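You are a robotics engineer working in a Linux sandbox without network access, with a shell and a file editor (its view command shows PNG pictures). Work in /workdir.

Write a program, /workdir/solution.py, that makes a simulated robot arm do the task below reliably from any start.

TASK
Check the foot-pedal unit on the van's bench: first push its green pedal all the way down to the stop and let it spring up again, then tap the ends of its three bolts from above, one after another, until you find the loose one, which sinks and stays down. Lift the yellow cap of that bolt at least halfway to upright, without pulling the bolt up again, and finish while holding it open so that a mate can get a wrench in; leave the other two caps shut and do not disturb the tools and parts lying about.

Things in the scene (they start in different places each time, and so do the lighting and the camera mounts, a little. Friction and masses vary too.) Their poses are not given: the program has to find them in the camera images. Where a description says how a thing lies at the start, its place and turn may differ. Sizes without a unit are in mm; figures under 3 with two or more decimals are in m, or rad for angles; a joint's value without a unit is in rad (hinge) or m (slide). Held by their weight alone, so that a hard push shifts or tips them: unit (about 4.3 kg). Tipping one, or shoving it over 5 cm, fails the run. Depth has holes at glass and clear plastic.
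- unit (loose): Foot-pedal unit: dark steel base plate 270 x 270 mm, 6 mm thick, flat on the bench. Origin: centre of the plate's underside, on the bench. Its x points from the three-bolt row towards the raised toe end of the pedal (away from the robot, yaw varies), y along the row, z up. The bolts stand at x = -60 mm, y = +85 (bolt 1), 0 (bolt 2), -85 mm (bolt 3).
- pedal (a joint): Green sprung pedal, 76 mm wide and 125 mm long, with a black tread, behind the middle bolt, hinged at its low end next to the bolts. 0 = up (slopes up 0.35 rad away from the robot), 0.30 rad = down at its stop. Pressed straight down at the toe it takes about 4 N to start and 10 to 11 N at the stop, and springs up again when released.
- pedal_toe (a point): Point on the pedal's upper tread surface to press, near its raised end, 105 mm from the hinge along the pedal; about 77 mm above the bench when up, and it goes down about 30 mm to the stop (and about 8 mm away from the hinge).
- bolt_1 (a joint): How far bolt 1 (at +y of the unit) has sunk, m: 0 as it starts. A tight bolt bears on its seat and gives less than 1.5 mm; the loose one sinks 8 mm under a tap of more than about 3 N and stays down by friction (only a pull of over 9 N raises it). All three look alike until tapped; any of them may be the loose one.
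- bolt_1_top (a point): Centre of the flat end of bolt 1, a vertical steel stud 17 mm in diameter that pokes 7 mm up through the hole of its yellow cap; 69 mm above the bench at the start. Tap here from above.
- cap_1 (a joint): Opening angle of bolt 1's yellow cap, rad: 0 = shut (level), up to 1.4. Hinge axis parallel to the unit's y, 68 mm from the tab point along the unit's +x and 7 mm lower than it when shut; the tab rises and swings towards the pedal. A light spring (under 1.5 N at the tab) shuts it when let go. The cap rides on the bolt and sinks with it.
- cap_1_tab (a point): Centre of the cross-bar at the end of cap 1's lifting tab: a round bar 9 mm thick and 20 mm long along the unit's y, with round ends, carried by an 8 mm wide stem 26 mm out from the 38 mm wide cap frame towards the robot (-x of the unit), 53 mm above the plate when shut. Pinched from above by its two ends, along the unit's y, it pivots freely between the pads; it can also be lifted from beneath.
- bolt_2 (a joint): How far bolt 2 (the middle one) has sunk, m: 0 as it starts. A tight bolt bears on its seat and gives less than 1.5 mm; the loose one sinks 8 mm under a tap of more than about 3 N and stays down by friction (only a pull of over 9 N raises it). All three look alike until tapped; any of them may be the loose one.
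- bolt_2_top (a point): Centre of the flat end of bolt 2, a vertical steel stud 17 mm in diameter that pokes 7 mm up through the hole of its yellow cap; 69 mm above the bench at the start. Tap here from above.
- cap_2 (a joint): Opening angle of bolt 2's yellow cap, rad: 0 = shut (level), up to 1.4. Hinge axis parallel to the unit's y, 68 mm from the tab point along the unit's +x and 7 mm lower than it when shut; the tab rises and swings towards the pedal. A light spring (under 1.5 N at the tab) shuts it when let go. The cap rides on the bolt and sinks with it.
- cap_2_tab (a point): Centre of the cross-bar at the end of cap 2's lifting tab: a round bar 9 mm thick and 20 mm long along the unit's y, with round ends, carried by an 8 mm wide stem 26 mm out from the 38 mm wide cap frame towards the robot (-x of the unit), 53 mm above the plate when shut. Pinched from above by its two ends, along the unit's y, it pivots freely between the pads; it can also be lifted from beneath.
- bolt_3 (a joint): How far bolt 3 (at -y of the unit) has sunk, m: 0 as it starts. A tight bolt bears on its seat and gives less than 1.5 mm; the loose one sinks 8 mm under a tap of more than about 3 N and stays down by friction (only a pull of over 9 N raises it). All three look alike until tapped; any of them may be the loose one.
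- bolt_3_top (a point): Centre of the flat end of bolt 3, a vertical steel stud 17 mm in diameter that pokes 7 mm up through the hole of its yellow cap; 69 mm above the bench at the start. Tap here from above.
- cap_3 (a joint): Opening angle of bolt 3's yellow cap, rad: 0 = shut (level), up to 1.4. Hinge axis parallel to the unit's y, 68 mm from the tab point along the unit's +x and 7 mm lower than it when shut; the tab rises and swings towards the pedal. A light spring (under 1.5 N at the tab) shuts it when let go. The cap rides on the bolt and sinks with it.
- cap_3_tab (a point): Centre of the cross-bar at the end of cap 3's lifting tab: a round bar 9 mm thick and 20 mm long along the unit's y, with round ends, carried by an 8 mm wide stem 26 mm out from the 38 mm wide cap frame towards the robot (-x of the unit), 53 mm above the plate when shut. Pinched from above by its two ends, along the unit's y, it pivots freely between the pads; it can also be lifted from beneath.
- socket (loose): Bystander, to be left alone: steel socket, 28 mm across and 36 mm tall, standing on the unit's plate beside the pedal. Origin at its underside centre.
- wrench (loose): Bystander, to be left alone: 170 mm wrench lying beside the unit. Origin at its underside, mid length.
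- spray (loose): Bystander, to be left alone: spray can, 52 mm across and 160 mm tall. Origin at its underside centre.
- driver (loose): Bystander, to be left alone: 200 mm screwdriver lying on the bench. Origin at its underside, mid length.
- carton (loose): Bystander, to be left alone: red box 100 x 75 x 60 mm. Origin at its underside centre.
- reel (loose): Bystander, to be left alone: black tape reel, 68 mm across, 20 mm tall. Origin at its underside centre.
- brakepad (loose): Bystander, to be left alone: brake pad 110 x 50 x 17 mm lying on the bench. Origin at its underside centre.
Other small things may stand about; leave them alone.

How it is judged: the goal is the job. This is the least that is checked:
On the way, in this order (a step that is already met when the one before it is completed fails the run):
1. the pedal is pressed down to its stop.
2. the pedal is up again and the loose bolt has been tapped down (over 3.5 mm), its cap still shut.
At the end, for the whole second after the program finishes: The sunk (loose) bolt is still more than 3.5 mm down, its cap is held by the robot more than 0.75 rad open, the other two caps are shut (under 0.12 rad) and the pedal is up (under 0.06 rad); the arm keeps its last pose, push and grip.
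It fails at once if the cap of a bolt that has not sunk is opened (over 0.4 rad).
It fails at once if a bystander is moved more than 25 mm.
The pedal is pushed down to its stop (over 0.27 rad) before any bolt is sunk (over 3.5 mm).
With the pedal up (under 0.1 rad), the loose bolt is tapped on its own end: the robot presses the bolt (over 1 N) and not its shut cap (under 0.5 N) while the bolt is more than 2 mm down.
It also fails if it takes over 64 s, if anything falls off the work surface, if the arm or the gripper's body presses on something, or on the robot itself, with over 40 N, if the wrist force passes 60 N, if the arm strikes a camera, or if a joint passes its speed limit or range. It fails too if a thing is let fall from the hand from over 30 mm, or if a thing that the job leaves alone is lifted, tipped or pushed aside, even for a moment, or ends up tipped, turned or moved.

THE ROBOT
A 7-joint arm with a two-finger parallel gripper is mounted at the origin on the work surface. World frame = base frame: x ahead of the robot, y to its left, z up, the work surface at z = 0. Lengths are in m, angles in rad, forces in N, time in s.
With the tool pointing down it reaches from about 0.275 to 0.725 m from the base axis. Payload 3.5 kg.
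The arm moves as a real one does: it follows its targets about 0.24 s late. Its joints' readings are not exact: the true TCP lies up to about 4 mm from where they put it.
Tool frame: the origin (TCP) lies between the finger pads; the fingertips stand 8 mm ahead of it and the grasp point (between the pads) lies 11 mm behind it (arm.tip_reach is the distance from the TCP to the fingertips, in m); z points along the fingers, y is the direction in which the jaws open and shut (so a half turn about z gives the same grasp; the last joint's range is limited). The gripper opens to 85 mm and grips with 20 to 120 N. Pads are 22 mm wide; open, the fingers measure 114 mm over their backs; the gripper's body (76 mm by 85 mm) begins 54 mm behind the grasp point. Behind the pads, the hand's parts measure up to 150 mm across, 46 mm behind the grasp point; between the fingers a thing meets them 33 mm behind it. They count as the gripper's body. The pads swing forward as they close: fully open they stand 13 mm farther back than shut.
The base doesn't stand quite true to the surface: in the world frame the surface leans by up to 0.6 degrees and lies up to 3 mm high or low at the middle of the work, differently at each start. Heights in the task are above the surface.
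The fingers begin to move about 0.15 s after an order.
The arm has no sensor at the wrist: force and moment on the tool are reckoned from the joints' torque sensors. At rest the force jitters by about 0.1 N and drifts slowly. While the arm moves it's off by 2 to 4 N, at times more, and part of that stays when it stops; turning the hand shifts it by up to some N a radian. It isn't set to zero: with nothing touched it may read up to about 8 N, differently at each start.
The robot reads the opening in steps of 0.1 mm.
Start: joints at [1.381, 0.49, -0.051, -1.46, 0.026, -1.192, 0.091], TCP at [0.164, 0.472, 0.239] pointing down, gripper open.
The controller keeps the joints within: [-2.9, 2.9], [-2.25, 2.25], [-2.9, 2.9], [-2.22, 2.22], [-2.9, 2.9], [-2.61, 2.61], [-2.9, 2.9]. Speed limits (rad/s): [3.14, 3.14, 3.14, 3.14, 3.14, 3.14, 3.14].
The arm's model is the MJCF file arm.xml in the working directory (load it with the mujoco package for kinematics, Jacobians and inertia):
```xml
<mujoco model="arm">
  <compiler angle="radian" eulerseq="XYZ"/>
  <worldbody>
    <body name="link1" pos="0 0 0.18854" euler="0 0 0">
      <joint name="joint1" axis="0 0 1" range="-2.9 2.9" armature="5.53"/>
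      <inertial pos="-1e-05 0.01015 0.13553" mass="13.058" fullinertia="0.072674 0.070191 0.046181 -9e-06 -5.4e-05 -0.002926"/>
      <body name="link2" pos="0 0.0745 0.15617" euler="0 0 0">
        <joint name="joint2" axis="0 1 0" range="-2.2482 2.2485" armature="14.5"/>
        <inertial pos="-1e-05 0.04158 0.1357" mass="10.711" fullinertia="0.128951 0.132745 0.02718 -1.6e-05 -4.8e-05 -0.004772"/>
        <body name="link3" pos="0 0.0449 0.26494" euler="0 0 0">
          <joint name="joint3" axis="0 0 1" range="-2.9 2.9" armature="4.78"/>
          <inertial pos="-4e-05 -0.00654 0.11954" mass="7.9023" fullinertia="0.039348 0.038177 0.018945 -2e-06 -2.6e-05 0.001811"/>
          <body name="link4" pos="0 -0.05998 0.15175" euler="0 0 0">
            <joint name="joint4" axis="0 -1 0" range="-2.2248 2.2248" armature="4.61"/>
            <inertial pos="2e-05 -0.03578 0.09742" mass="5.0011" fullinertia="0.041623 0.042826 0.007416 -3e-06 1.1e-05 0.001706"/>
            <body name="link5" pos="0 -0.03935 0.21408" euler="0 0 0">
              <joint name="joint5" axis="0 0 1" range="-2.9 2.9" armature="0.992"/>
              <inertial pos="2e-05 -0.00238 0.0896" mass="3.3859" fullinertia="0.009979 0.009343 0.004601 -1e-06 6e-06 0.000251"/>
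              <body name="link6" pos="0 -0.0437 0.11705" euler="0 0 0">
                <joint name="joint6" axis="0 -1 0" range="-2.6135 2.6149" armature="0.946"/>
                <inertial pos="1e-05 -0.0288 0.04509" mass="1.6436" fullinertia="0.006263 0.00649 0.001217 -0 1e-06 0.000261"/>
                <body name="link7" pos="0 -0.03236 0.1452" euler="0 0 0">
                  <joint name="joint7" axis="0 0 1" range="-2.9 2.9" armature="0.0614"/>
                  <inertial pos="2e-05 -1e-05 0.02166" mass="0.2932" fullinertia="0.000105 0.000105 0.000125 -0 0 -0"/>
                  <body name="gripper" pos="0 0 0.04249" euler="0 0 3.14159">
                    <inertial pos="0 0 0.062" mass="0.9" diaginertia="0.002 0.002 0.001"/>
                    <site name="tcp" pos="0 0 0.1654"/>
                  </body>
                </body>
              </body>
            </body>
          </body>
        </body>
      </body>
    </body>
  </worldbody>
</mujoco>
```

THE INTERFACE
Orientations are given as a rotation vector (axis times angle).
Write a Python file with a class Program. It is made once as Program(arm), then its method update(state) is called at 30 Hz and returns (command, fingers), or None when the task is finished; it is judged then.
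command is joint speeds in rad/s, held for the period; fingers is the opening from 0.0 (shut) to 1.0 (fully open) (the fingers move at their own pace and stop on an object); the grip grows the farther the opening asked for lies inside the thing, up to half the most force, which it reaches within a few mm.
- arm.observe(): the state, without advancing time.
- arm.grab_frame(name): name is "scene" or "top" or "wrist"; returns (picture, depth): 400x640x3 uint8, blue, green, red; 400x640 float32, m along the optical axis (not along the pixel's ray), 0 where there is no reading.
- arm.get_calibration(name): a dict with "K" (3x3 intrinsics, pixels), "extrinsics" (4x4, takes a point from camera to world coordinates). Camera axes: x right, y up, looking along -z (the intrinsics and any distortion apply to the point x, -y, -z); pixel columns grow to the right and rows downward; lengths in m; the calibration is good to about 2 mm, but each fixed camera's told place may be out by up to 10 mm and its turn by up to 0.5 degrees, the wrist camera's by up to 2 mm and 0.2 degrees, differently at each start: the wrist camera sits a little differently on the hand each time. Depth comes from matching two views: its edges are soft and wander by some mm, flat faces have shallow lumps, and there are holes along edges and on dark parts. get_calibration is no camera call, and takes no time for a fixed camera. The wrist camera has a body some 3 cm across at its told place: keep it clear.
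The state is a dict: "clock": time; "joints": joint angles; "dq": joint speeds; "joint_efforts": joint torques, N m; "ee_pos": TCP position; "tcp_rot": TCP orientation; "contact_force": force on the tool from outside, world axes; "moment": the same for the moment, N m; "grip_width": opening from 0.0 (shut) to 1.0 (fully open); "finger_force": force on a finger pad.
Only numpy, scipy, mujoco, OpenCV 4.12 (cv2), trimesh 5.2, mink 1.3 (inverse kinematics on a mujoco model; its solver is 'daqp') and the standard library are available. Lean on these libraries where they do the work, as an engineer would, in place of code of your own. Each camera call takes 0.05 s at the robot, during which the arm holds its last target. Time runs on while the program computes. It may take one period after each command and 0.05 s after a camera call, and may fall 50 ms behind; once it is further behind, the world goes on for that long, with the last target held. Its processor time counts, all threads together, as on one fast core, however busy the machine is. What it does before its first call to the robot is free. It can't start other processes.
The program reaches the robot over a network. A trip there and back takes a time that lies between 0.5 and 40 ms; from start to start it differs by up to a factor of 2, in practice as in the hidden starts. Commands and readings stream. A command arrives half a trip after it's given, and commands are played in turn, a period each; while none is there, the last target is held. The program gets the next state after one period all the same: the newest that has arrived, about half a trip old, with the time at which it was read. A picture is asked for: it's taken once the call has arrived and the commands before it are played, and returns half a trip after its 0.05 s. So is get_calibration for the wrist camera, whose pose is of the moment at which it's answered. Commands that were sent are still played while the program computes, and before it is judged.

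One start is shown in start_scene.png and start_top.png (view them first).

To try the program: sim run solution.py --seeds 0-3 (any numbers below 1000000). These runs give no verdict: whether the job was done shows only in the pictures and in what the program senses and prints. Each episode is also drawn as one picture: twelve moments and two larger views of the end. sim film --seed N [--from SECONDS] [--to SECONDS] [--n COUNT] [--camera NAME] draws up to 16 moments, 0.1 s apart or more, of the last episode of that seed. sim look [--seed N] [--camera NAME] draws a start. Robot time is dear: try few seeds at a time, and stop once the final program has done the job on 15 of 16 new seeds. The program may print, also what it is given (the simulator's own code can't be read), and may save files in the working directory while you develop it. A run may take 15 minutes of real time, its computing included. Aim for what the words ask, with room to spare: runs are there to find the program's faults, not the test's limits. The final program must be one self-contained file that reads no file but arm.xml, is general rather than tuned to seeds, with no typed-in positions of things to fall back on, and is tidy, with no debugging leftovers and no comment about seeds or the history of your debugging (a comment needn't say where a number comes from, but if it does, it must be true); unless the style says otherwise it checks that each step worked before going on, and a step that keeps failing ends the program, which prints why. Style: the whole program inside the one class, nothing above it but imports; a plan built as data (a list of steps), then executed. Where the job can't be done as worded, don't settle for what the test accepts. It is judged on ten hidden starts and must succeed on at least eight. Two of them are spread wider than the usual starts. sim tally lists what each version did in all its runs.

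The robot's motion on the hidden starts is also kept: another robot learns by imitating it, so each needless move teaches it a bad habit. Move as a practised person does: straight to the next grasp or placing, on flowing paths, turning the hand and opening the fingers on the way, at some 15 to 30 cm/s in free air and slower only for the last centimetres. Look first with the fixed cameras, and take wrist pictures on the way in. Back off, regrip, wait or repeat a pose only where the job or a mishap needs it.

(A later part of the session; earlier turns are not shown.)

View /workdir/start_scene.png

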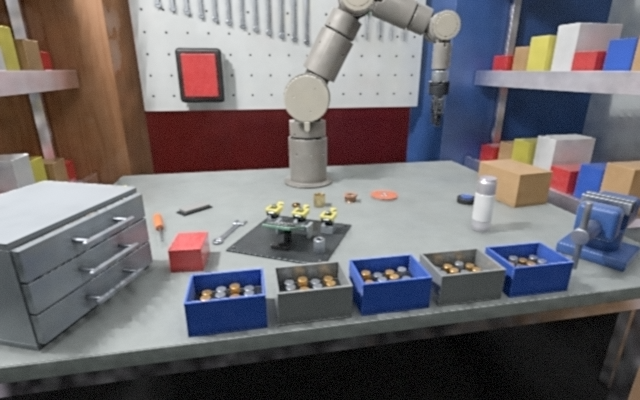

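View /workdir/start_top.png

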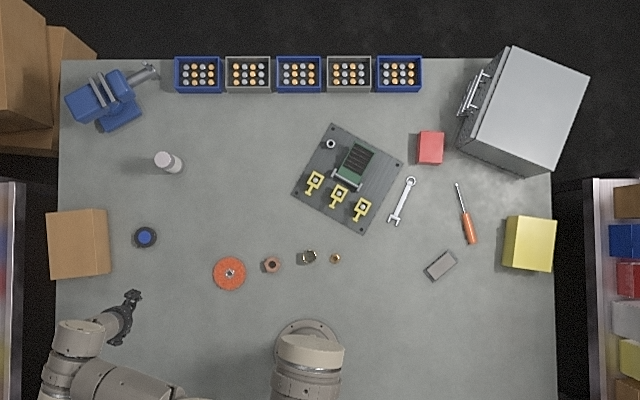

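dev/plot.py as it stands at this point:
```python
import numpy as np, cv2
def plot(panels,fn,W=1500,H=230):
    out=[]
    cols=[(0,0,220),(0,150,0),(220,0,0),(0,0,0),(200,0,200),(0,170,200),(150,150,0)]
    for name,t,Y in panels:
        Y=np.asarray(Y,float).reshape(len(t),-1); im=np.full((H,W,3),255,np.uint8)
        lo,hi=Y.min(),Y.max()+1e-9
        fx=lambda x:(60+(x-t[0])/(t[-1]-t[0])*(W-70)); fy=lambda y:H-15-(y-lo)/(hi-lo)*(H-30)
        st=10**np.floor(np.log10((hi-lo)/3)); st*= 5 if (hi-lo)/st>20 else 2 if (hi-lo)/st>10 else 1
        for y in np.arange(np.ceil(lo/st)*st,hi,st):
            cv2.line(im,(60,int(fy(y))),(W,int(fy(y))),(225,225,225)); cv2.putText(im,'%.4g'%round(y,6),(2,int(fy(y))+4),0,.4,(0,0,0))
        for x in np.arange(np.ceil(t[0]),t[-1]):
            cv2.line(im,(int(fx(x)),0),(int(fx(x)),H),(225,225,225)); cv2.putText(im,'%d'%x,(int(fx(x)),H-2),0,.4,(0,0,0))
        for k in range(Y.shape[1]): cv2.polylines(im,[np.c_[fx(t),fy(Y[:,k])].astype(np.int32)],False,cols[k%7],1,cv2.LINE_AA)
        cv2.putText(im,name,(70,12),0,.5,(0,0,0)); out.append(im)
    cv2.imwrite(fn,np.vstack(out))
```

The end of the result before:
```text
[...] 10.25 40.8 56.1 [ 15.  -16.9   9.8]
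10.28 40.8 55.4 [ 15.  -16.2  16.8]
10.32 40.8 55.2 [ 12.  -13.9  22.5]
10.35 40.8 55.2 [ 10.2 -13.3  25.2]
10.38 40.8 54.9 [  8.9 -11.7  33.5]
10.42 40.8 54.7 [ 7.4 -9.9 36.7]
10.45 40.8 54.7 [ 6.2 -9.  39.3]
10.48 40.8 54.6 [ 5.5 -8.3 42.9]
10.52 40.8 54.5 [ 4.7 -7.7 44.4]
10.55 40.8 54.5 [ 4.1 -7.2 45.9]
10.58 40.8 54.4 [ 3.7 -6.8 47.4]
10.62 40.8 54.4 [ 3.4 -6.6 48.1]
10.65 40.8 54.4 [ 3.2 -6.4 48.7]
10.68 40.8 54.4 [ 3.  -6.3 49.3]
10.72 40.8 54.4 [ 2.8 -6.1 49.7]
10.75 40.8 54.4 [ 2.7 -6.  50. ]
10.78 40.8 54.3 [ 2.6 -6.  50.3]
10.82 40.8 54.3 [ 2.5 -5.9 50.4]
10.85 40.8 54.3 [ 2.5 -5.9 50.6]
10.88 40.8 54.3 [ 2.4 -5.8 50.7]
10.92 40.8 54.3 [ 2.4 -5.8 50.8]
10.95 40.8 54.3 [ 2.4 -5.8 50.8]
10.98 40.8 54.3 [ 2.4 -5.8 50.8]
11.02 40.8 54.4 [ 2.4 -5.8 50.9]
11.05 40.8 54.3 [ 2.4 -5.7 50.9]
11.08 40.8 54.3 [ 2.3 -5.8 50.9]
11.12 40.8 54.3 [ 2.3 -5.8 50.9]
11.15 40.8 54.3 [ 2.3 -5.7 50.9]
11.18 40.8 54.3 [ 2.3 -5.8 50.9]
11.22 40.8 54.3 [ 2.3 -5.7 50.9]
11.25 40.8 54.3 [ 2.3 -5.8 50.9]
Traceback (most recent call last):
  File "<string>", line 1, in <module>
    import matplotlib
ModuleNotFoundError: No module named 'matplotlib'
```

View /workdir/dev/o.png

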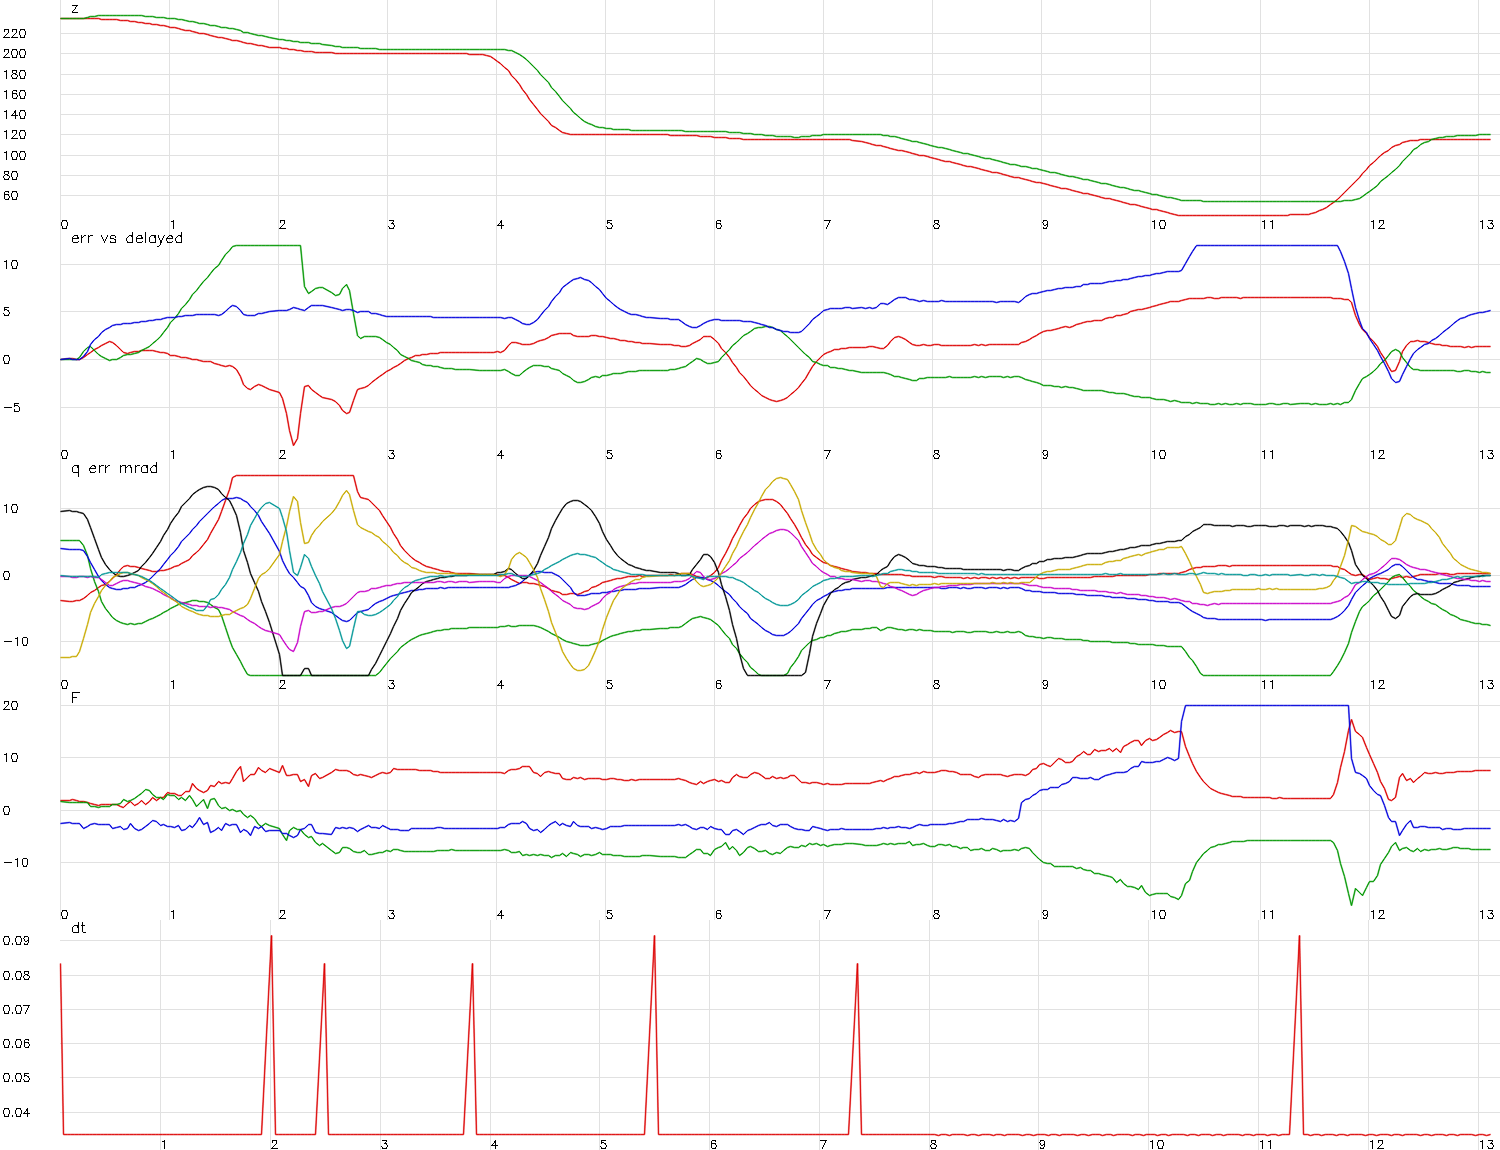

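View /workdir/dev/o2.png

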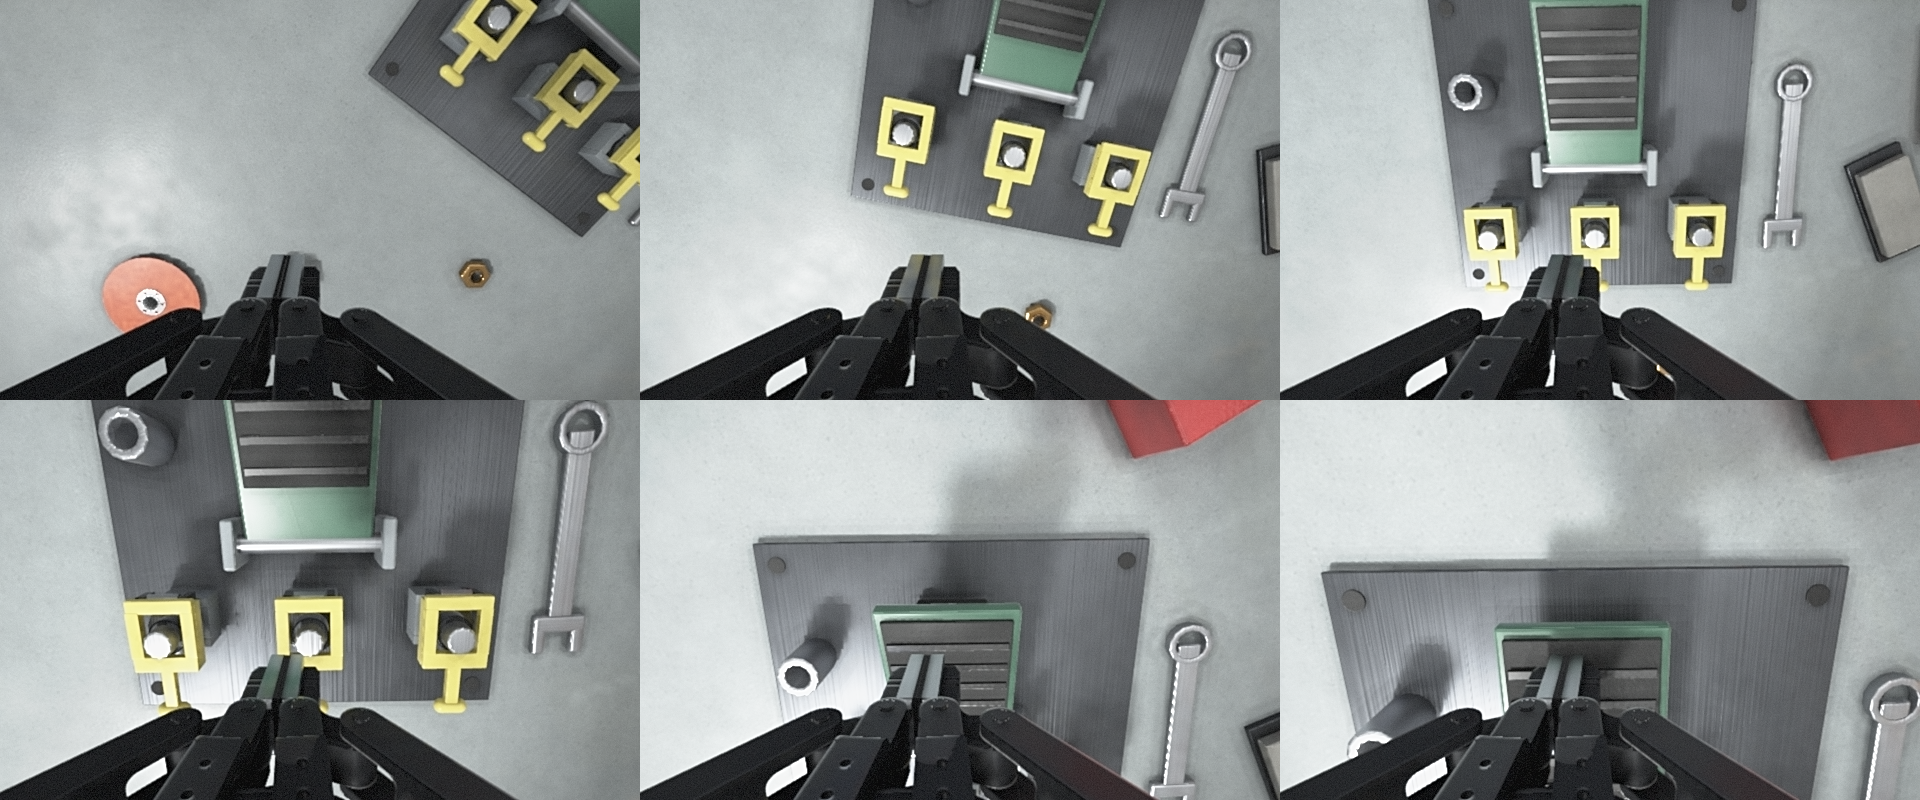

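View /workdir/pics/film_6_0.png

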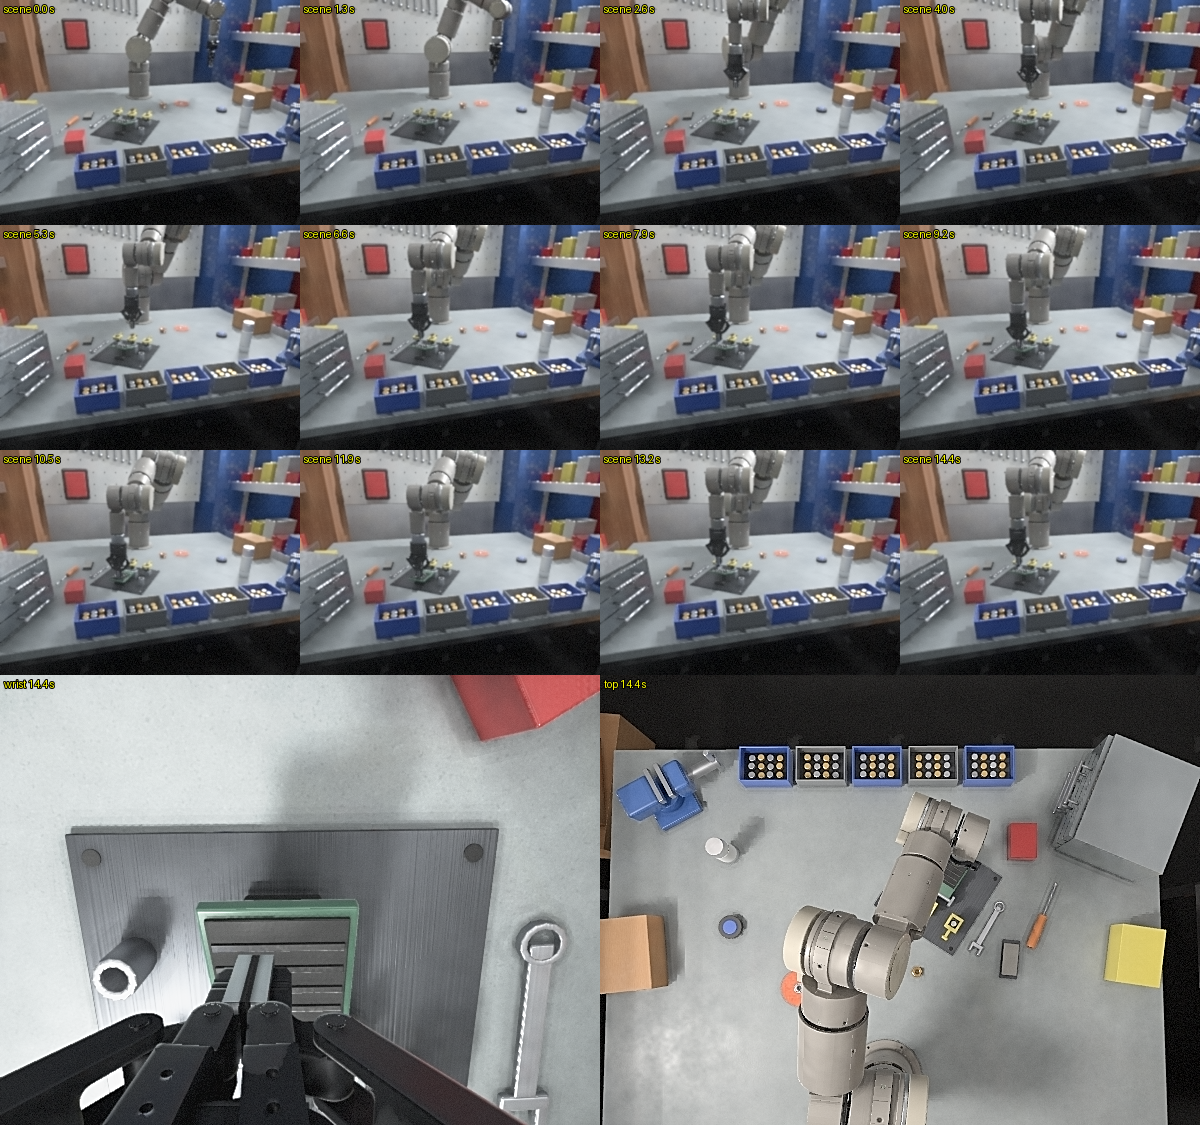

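```bash
cd /workdir && cat > dev/v2.py <<'E'
import numpy as np,pickle,glob,cv2,sys
from scipy.optimize import least_squares
from scipy.signal import lfilter
sys.path.insert(0,'dev'); from plot import plot
np.set_printoptions(precision=4,suppress=True)
L,P,o,top=pickle.load(open(sorted(glob.glob('dev/p1_*'))[0],'rb'))
g=lambda k:np.array([l[k] for l in L]); t=g('clock'); q=g('q'); qm=g('joints')
# target(t): ramps over period after each update
tt=np.arange(0,8.7,.002)
tk=np.c_[t,t+1/30-1e-4].ravel(); tk[:2]=t[1]-1/30,t[1]-1e-4
qk=np.stack([np.vstack([qm[0],q[:-1]]),q],1).reshape(-1,7)
Q=np.array([np.interp(tt,tk,qk[:,j]) for j in range(7)]).T
sel=(t>.8)&(t<8.6)
def sim(x,j):
    y=Q[:,j]-Q[0,j]
    for tau in x[1:3]:
        a=np.exp(-.002/tau); y=lfilter([1-a],[1,-a],y)
    return np.interp(t[sel]-x[0],tt,y)+Q[0,j]+x[3]
Es=[]
for j in range(7):
    r=least_squares(lambda x:sim(x,j)-qm[sel,j],[.1,.1,.04,0],bounds=([0,.001,.001,-1],1)); print(j,r.x,r.x[:3].sum(),np.std(r.fun)); Es.append(r.fun*1e3)
plot([('res',t[sel],np.array(Es).T)],'dev/o3.png',H=400)
# rectified views
o,yaw=o; ex=np.array([np.cos(yaw),np.sin(yaw),0]); ey=np.array([-ex[1],ex[0],0])
out=[]
for k in (2,3):
    (im,dep),c=P[k][:2]; K=c['K'];E=c['extrinsics']
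    v,u=np.mgrid[:400,:640]
    W=np.stack([(u-K[0,2])/K[0,0]*dep,-(v-K[1,2])/K[1,1]*dep,-dep],-1)@E[:3,:3].T+E[:3,3]
    z=W[...,2]; zi=cv2.applyColorMap(np.clip((z+.01)/.1*255,0,255).astype(np.uint8),cv2.COLORMAP_JET); zi[dep==0]=0
    h=cv2.cvtColor(im,cv2.COLOR_BGR2HSV); mk=((h[...,0]>17)&(h[...,0]<36)&(h[...,1]>70)&(h[...,2]>110)&(dep>0)).astype(np.uint8)
    n,l=cv2.connectedComponents(cv2.erode(mk,np.ones((5,5))))
    for i in range(1,n): 
        if (l==i).sum()>100: print(k,np.median(z[l==i]))
    out.append(np.hstack([im,zi]))
cv2.imwrite('dev/o.png',np.vstack(out))
cv2.imwrite('dev/o2.png',np.vstack([cv2.resize(P[3][0][0][170:330,110:510],None,fx=4,fy=4,interpolation=cv2.INTER_CUBIC),cv2.resize(P[0][0][0][0:200,400:640],(1600,1333),interpolation=cv2.INTER_CUBIC)[:1100]]))
E
python dev/v2.py
```

View /workdir/dev/o.png

View /workdir/dev/o2.png

View /workdir/dev/o3.png

```text
0 [ 0.0793  0.1358  0.0245 -0.0001] 0.23960570522946348 0.0008891737167970928
1 [ 0.1291  0.1124  0.001  -0.0083] 0.24246999506159608 0.002104576151971868
2 [ 0.0537  0.0908  0.0908 -0.0021] 0.23519405352069273 0.0008224572439504728
3 [ 0.1072  0.1333  0.001  -0.0006] 0.2414462976980514 0.0020259426708024355
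4 [ 0.08    0.143   0.0188 -0.0008] 0.24182013187076581 0.0005671157328996799
5 [0.0887 0.138  0.0145 0.0006] 0.24124942336646218 0.0010307644269665689
6 [0.057  0.1305 0.0557 0.0001] 0.2432140419254838 0.000362684965938206
2 0.0629890263723844
2 0.06351613283254431
3 0.0630745300190769
3 0.06354244139171786
3 0.06389573159105635
```

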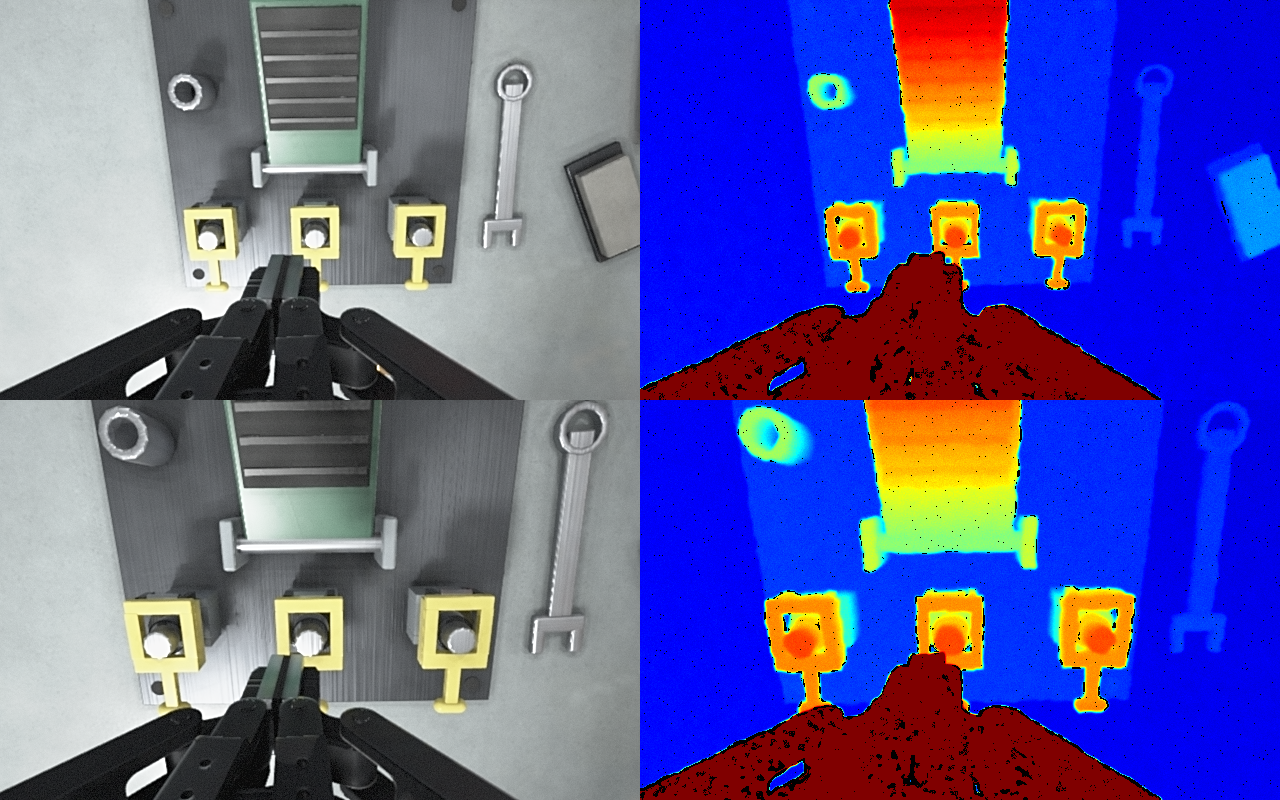

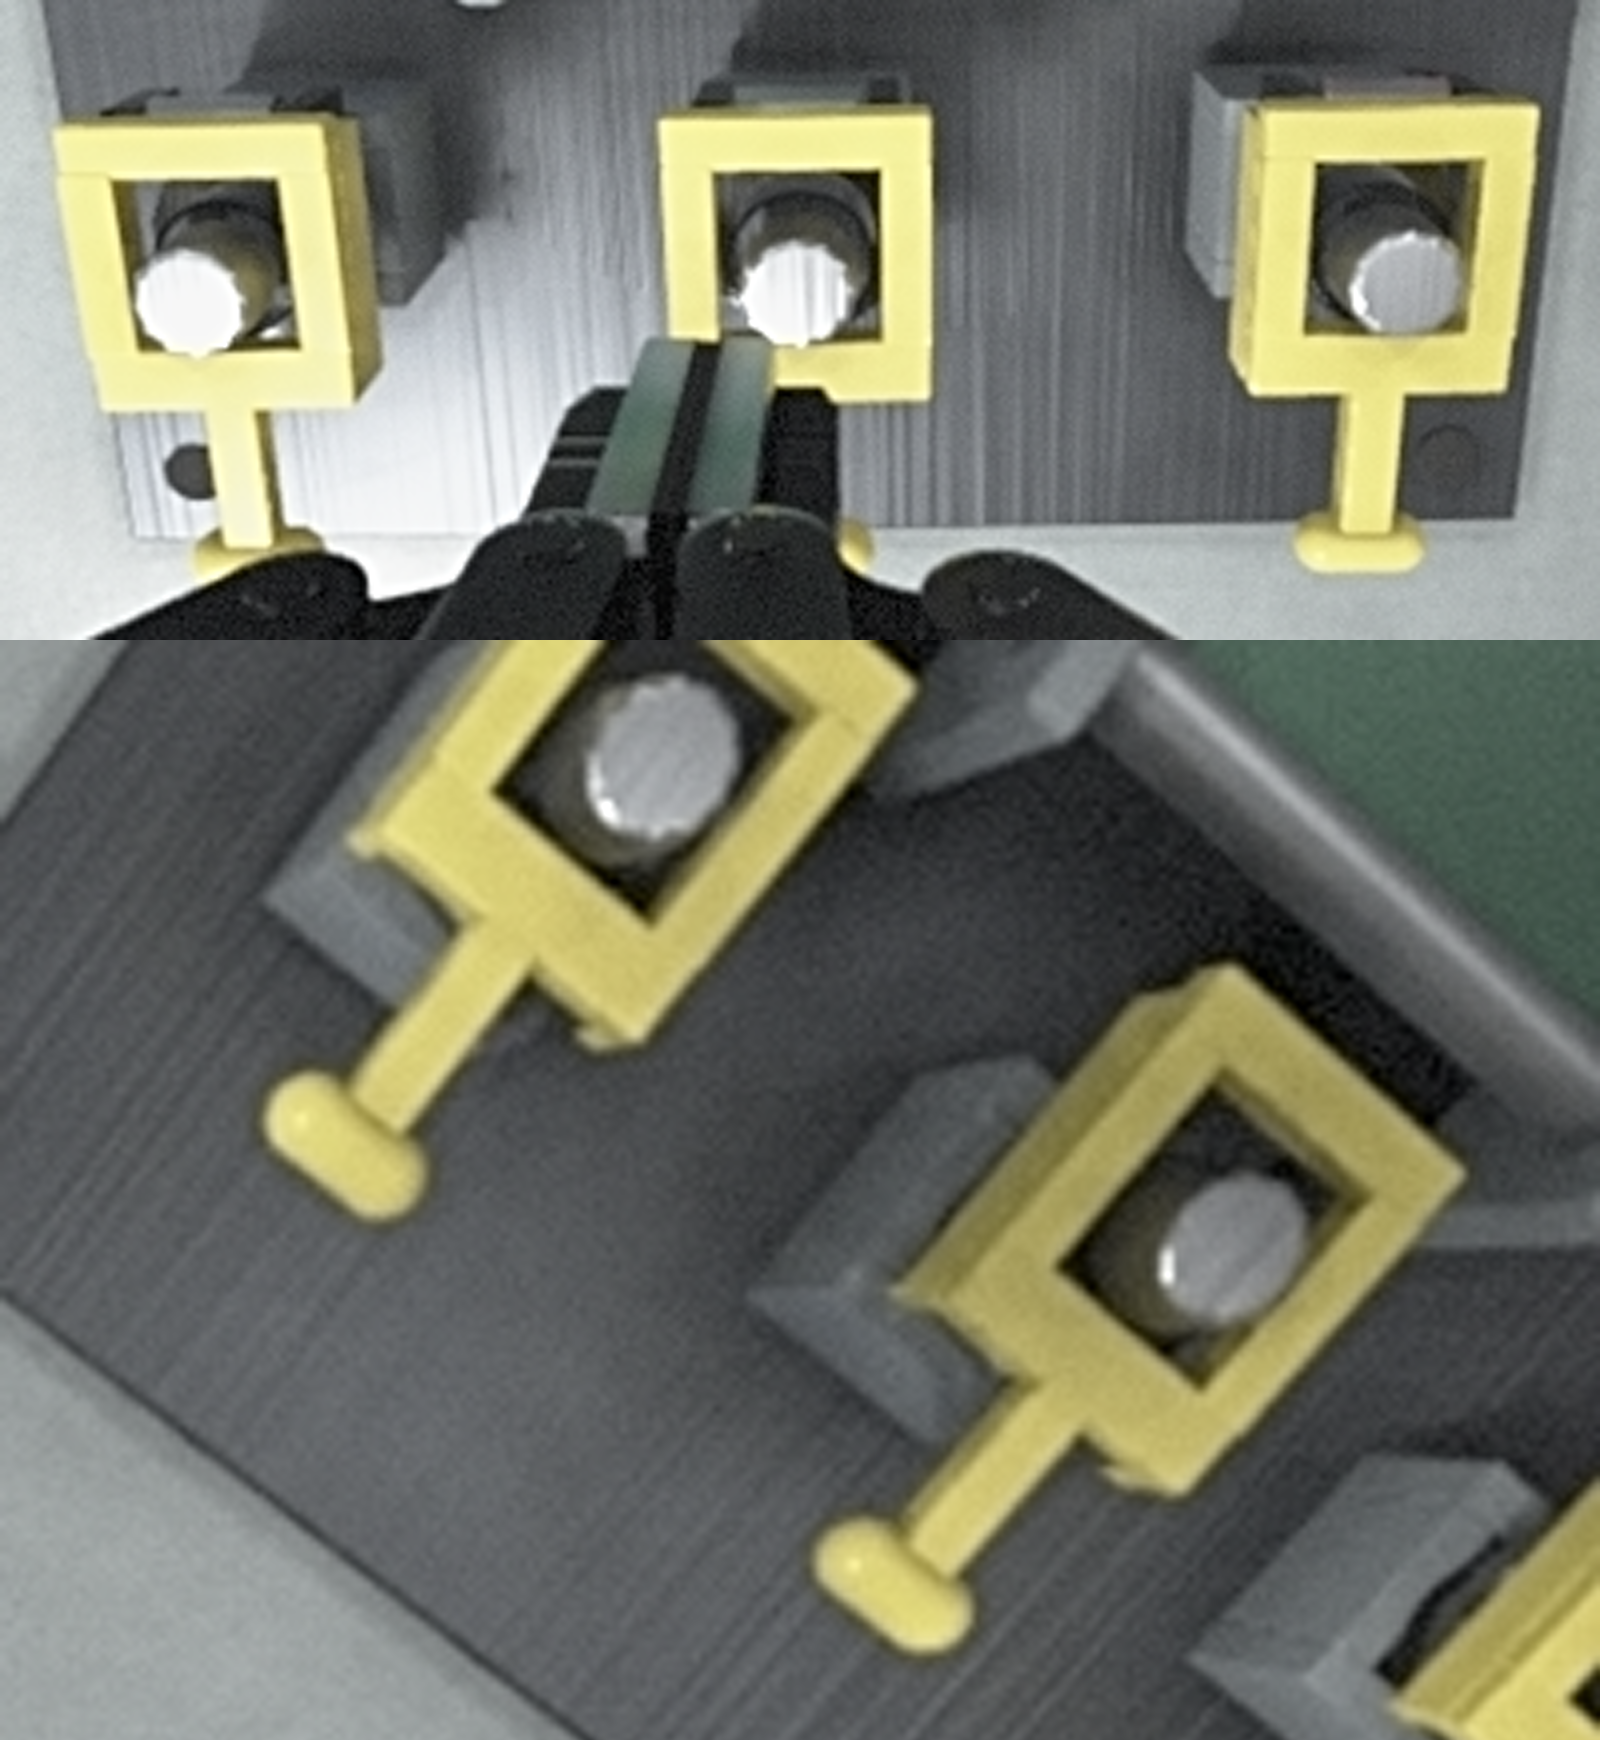

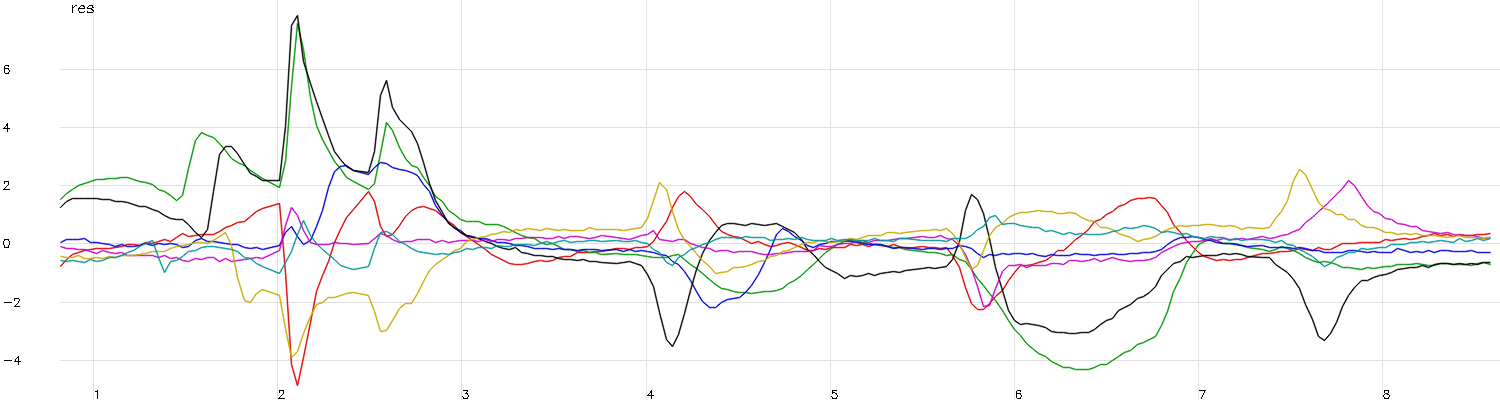

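```bash
cd /workdir && cat > dev/v3.py <<'E'
import numpy as np,pickle,glob,cv2,sys
sys.path.insert(0,'dev'); from plot import plot
np.set_printoptions(precision=4,suppress=True)
L,P,o,top=pickle.load(open(sorted(glob.glob('dev/p1_*'))[0],'rb'))
o,yaw=o
def cloud(k):
    (im,dep),c=P[k][:2]; K=c['K'];E=c['extrinsics']
    v,u=np.mgrid[:400,:640]
    ray=np.stack([(u-K[0,2])/K[0,0],-(v-K[1,2])/K[1,1],-np.ones_like(dep)],-1)@E[:3,:3].T
    return im,dep,K,E,ray,E[:3,3]+ray*dep[...,None]
for k,px in ((2,[(208,241),(315,239),(421,236)]),(3,[(157.5,245),(308.5,243.5),(461,240.5)])):
    im,dep,K,E,ray,W=cloud(k)
    B=[]
    for u,v in px:
        z=np.median(W[int(v)-3:int(v)+4,int(u)-3:int(u)+4,2]); r=E[:3,:3]@[(u-K[0,2])/K[0,0],-(v-K[1,2])/K[1,1],-1]
        B.append(E[:3,3]+r*(z-E[2,3])/r[2])
    B=np.array(B); print(B,np.linalg.norm(B[0]-B[2]))
ey=B[0]-B[2]; ey[2]=0; ey/=np.linalg.norm(ey); ex=np.array([ey[1],-ey[0],0]); o2=B.mean(0)+.06*ex; o2[2]-=.069; print(o2,np.arctan2(ex[1],ex[0]),o,yaw)
out=[]
for k,yc in((3,-.085),(2,-.085),(2,.085)):
    im,dep,K,E,ray,W=cloud(k)
    X,Y=np.meshgrid(np.arange(-.025,-.115,-.0001),np.arange(.03,-.03,-.0001)+yc,indexing='ij')
    Q=o2+X[...,None]*ex+Y[...,None]*ey+[0,0,.062]; C=(Q-E[:3,3])@E[:3,:3]
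    r=cv2.remap(im,(K[0,2]+K[0,0]*C[...,0]/-C[...,2]).astype('f4'),(K[1,2]-K[1,1]*C[...,1]/-C[...,2]).astype('f4'),cv2.INTER_CUBIC)
    for i in range(50,900,100): cv2.line(r,(0,i),(600,i),(0,0,255)); cv2.putText(r,str(-25-i//10),(0,i),0,.5,(0,0,255))
    for i in range(0,600,100): cv2.line(r,(i,0),(i,900),(0,0,255))
    out.append(r); print('cam',(E[:3,3]-o2)@np.c_[ex,ey,[0,0,1]])
cv2.imwrite('dev/o.png',np.hstack(out))
im,dep,K,E,ray,W=cloud(2); U=(W-o2)@np.c_[ex,ey,[0,0,1]]
s=(abs(U[...,1])<.02)&(dep>.15)
xs=np.arange(-.02,.14,.004)
for x in xs:
    m=s&(abs(U[...,0]-x)<.001)
    if m.any(): print('%.0f %.1f'%(x*1e3,np.median(U[m][:,2])*1e3),end=' | ')
im,dep,K,E,ray,W=cloud(4); U=(W-o2)@np.c_[ex,ey,[0,0,1]]
s=(abs(U[...,1])<.03)&(U[...,2]<.1)&(dep>0); print()
for x in np.arange(.08,.14,.002):
    m=s&(abs(U[...,0]-x)<.001)
    if m.any(): print('%.0f %.1f'%(x*1e3,np.median(U[m][:,2])*1e3),end=' | ')
for l in L[235:330:8]: print((l['ee_pos']-o2)@np.c_[ex,ey,[0,0,1]],l['contact_force']@np.c_[ex,ey,[0,0,1]])
E
python dev/v3.py
```

View /workdir/dev/o.png

```text
[[ 0.519  -0.0527  0.071 ]
 [ 0.4739 -0.1247  0.0707]
 [ 0.4299 -0.1962  0.0702]] 0.16889853484070932
[[ 0.5199 -0.0528  0.0711]
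 [ 0.4744 -0.1238  0.0706]
 [ 0.4293 -0.1959  0.0704]] 0.16938373630983006
[ 0.5252 -0.1562  0.0017] -0.5641661648291599 [ 0.5315 -0.1532  0.    ] -0.5784973124483112
cam [ 0.0174 -0.0119  0.2576]
cam [ 0.0467 -0.0128  0.3376]
cam [ 0.0467 -0.0128  0.3376]
-20 8.9 | -16 25.0 | -12 35.2 | -8 39.5 | -4 39.6 | 0 41.0 | 4 42.3 | 8 43.6 | 12 45.0 | 16 46.8 | 20 48.4 | 24 52.1 | 28 54.3 | 32 57.4 | 36 57.1 | 40 58.5 | 44 61.2 | 48 62.2 | 52 62.8 | 56 64.5 | 60 67.6 | 64 67.2 | 68 68.5 | 72 70.6 | 76 72.3 | 80 72.7 | 84 74.2 | 88 77.6 | 92 77.3 | 96 78.6 | 100 79.9 | 104 79.4 | 108 78.5 | 
80 73.3 | 82 74.0 | 84 75.0 | 86 76.9 | 88 78.1 | 90 77.9 | 92 77.7 | 94 77.9 | 96 20.4 | 98 79.2 | 100 79.8 | 102 80.4 | 104 79.0 | 106 79.0 | 108 78.1 | 110 75.0 | 112 5.5 | 114 5.5 | 116 5.5 | 118 5.5 | 120 5.5 | 122 5.5 | 124 5.5 | 126 5.5 | 128 5.4 | 130 5.3 | 132 5.3 | 134 4.5 | 136 -0.0 | 138 -0.6 | 140 -0.7 | [0.0909 0.0041 0.1037] [ 9.7923 -1.6139 -2.5395]
[0.0909 0.004  0.097 ] [ 9.3164 -2.9288 -1.7298]
[0.091  0.0041 0.0903] [ 9.5714 -3.0278 -2.0774]
[0.0921 0.0041 0.0846] [11.3435 -3.1332  3.1553]
[0.0931 0.0042 0.0785] [13.4176 -4.0632  5.0786]
[0.0938 0.0042 0.0722] [16.111  -4.0142  5.8346]
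[0.0946 0.0042 0.066 ] [17.6743 -5.3791  7.1899]
[0.0955 0.0043 0.0598] [19.7147 -6.5406  9.0779]
[0.0963 0.0043 0.0537] [21.2951 -5.6613 16.7753]
[0.0966 0.0043 0.0528] [ 7.2936 -3.8563 45.8822]
[0.0966 0.0043 0.0526] [ 5.2953 -3.6489 50.4231]
[0.0966 0.0043 0.0526] [ 5.0749 -3.6272 50.8798]
```

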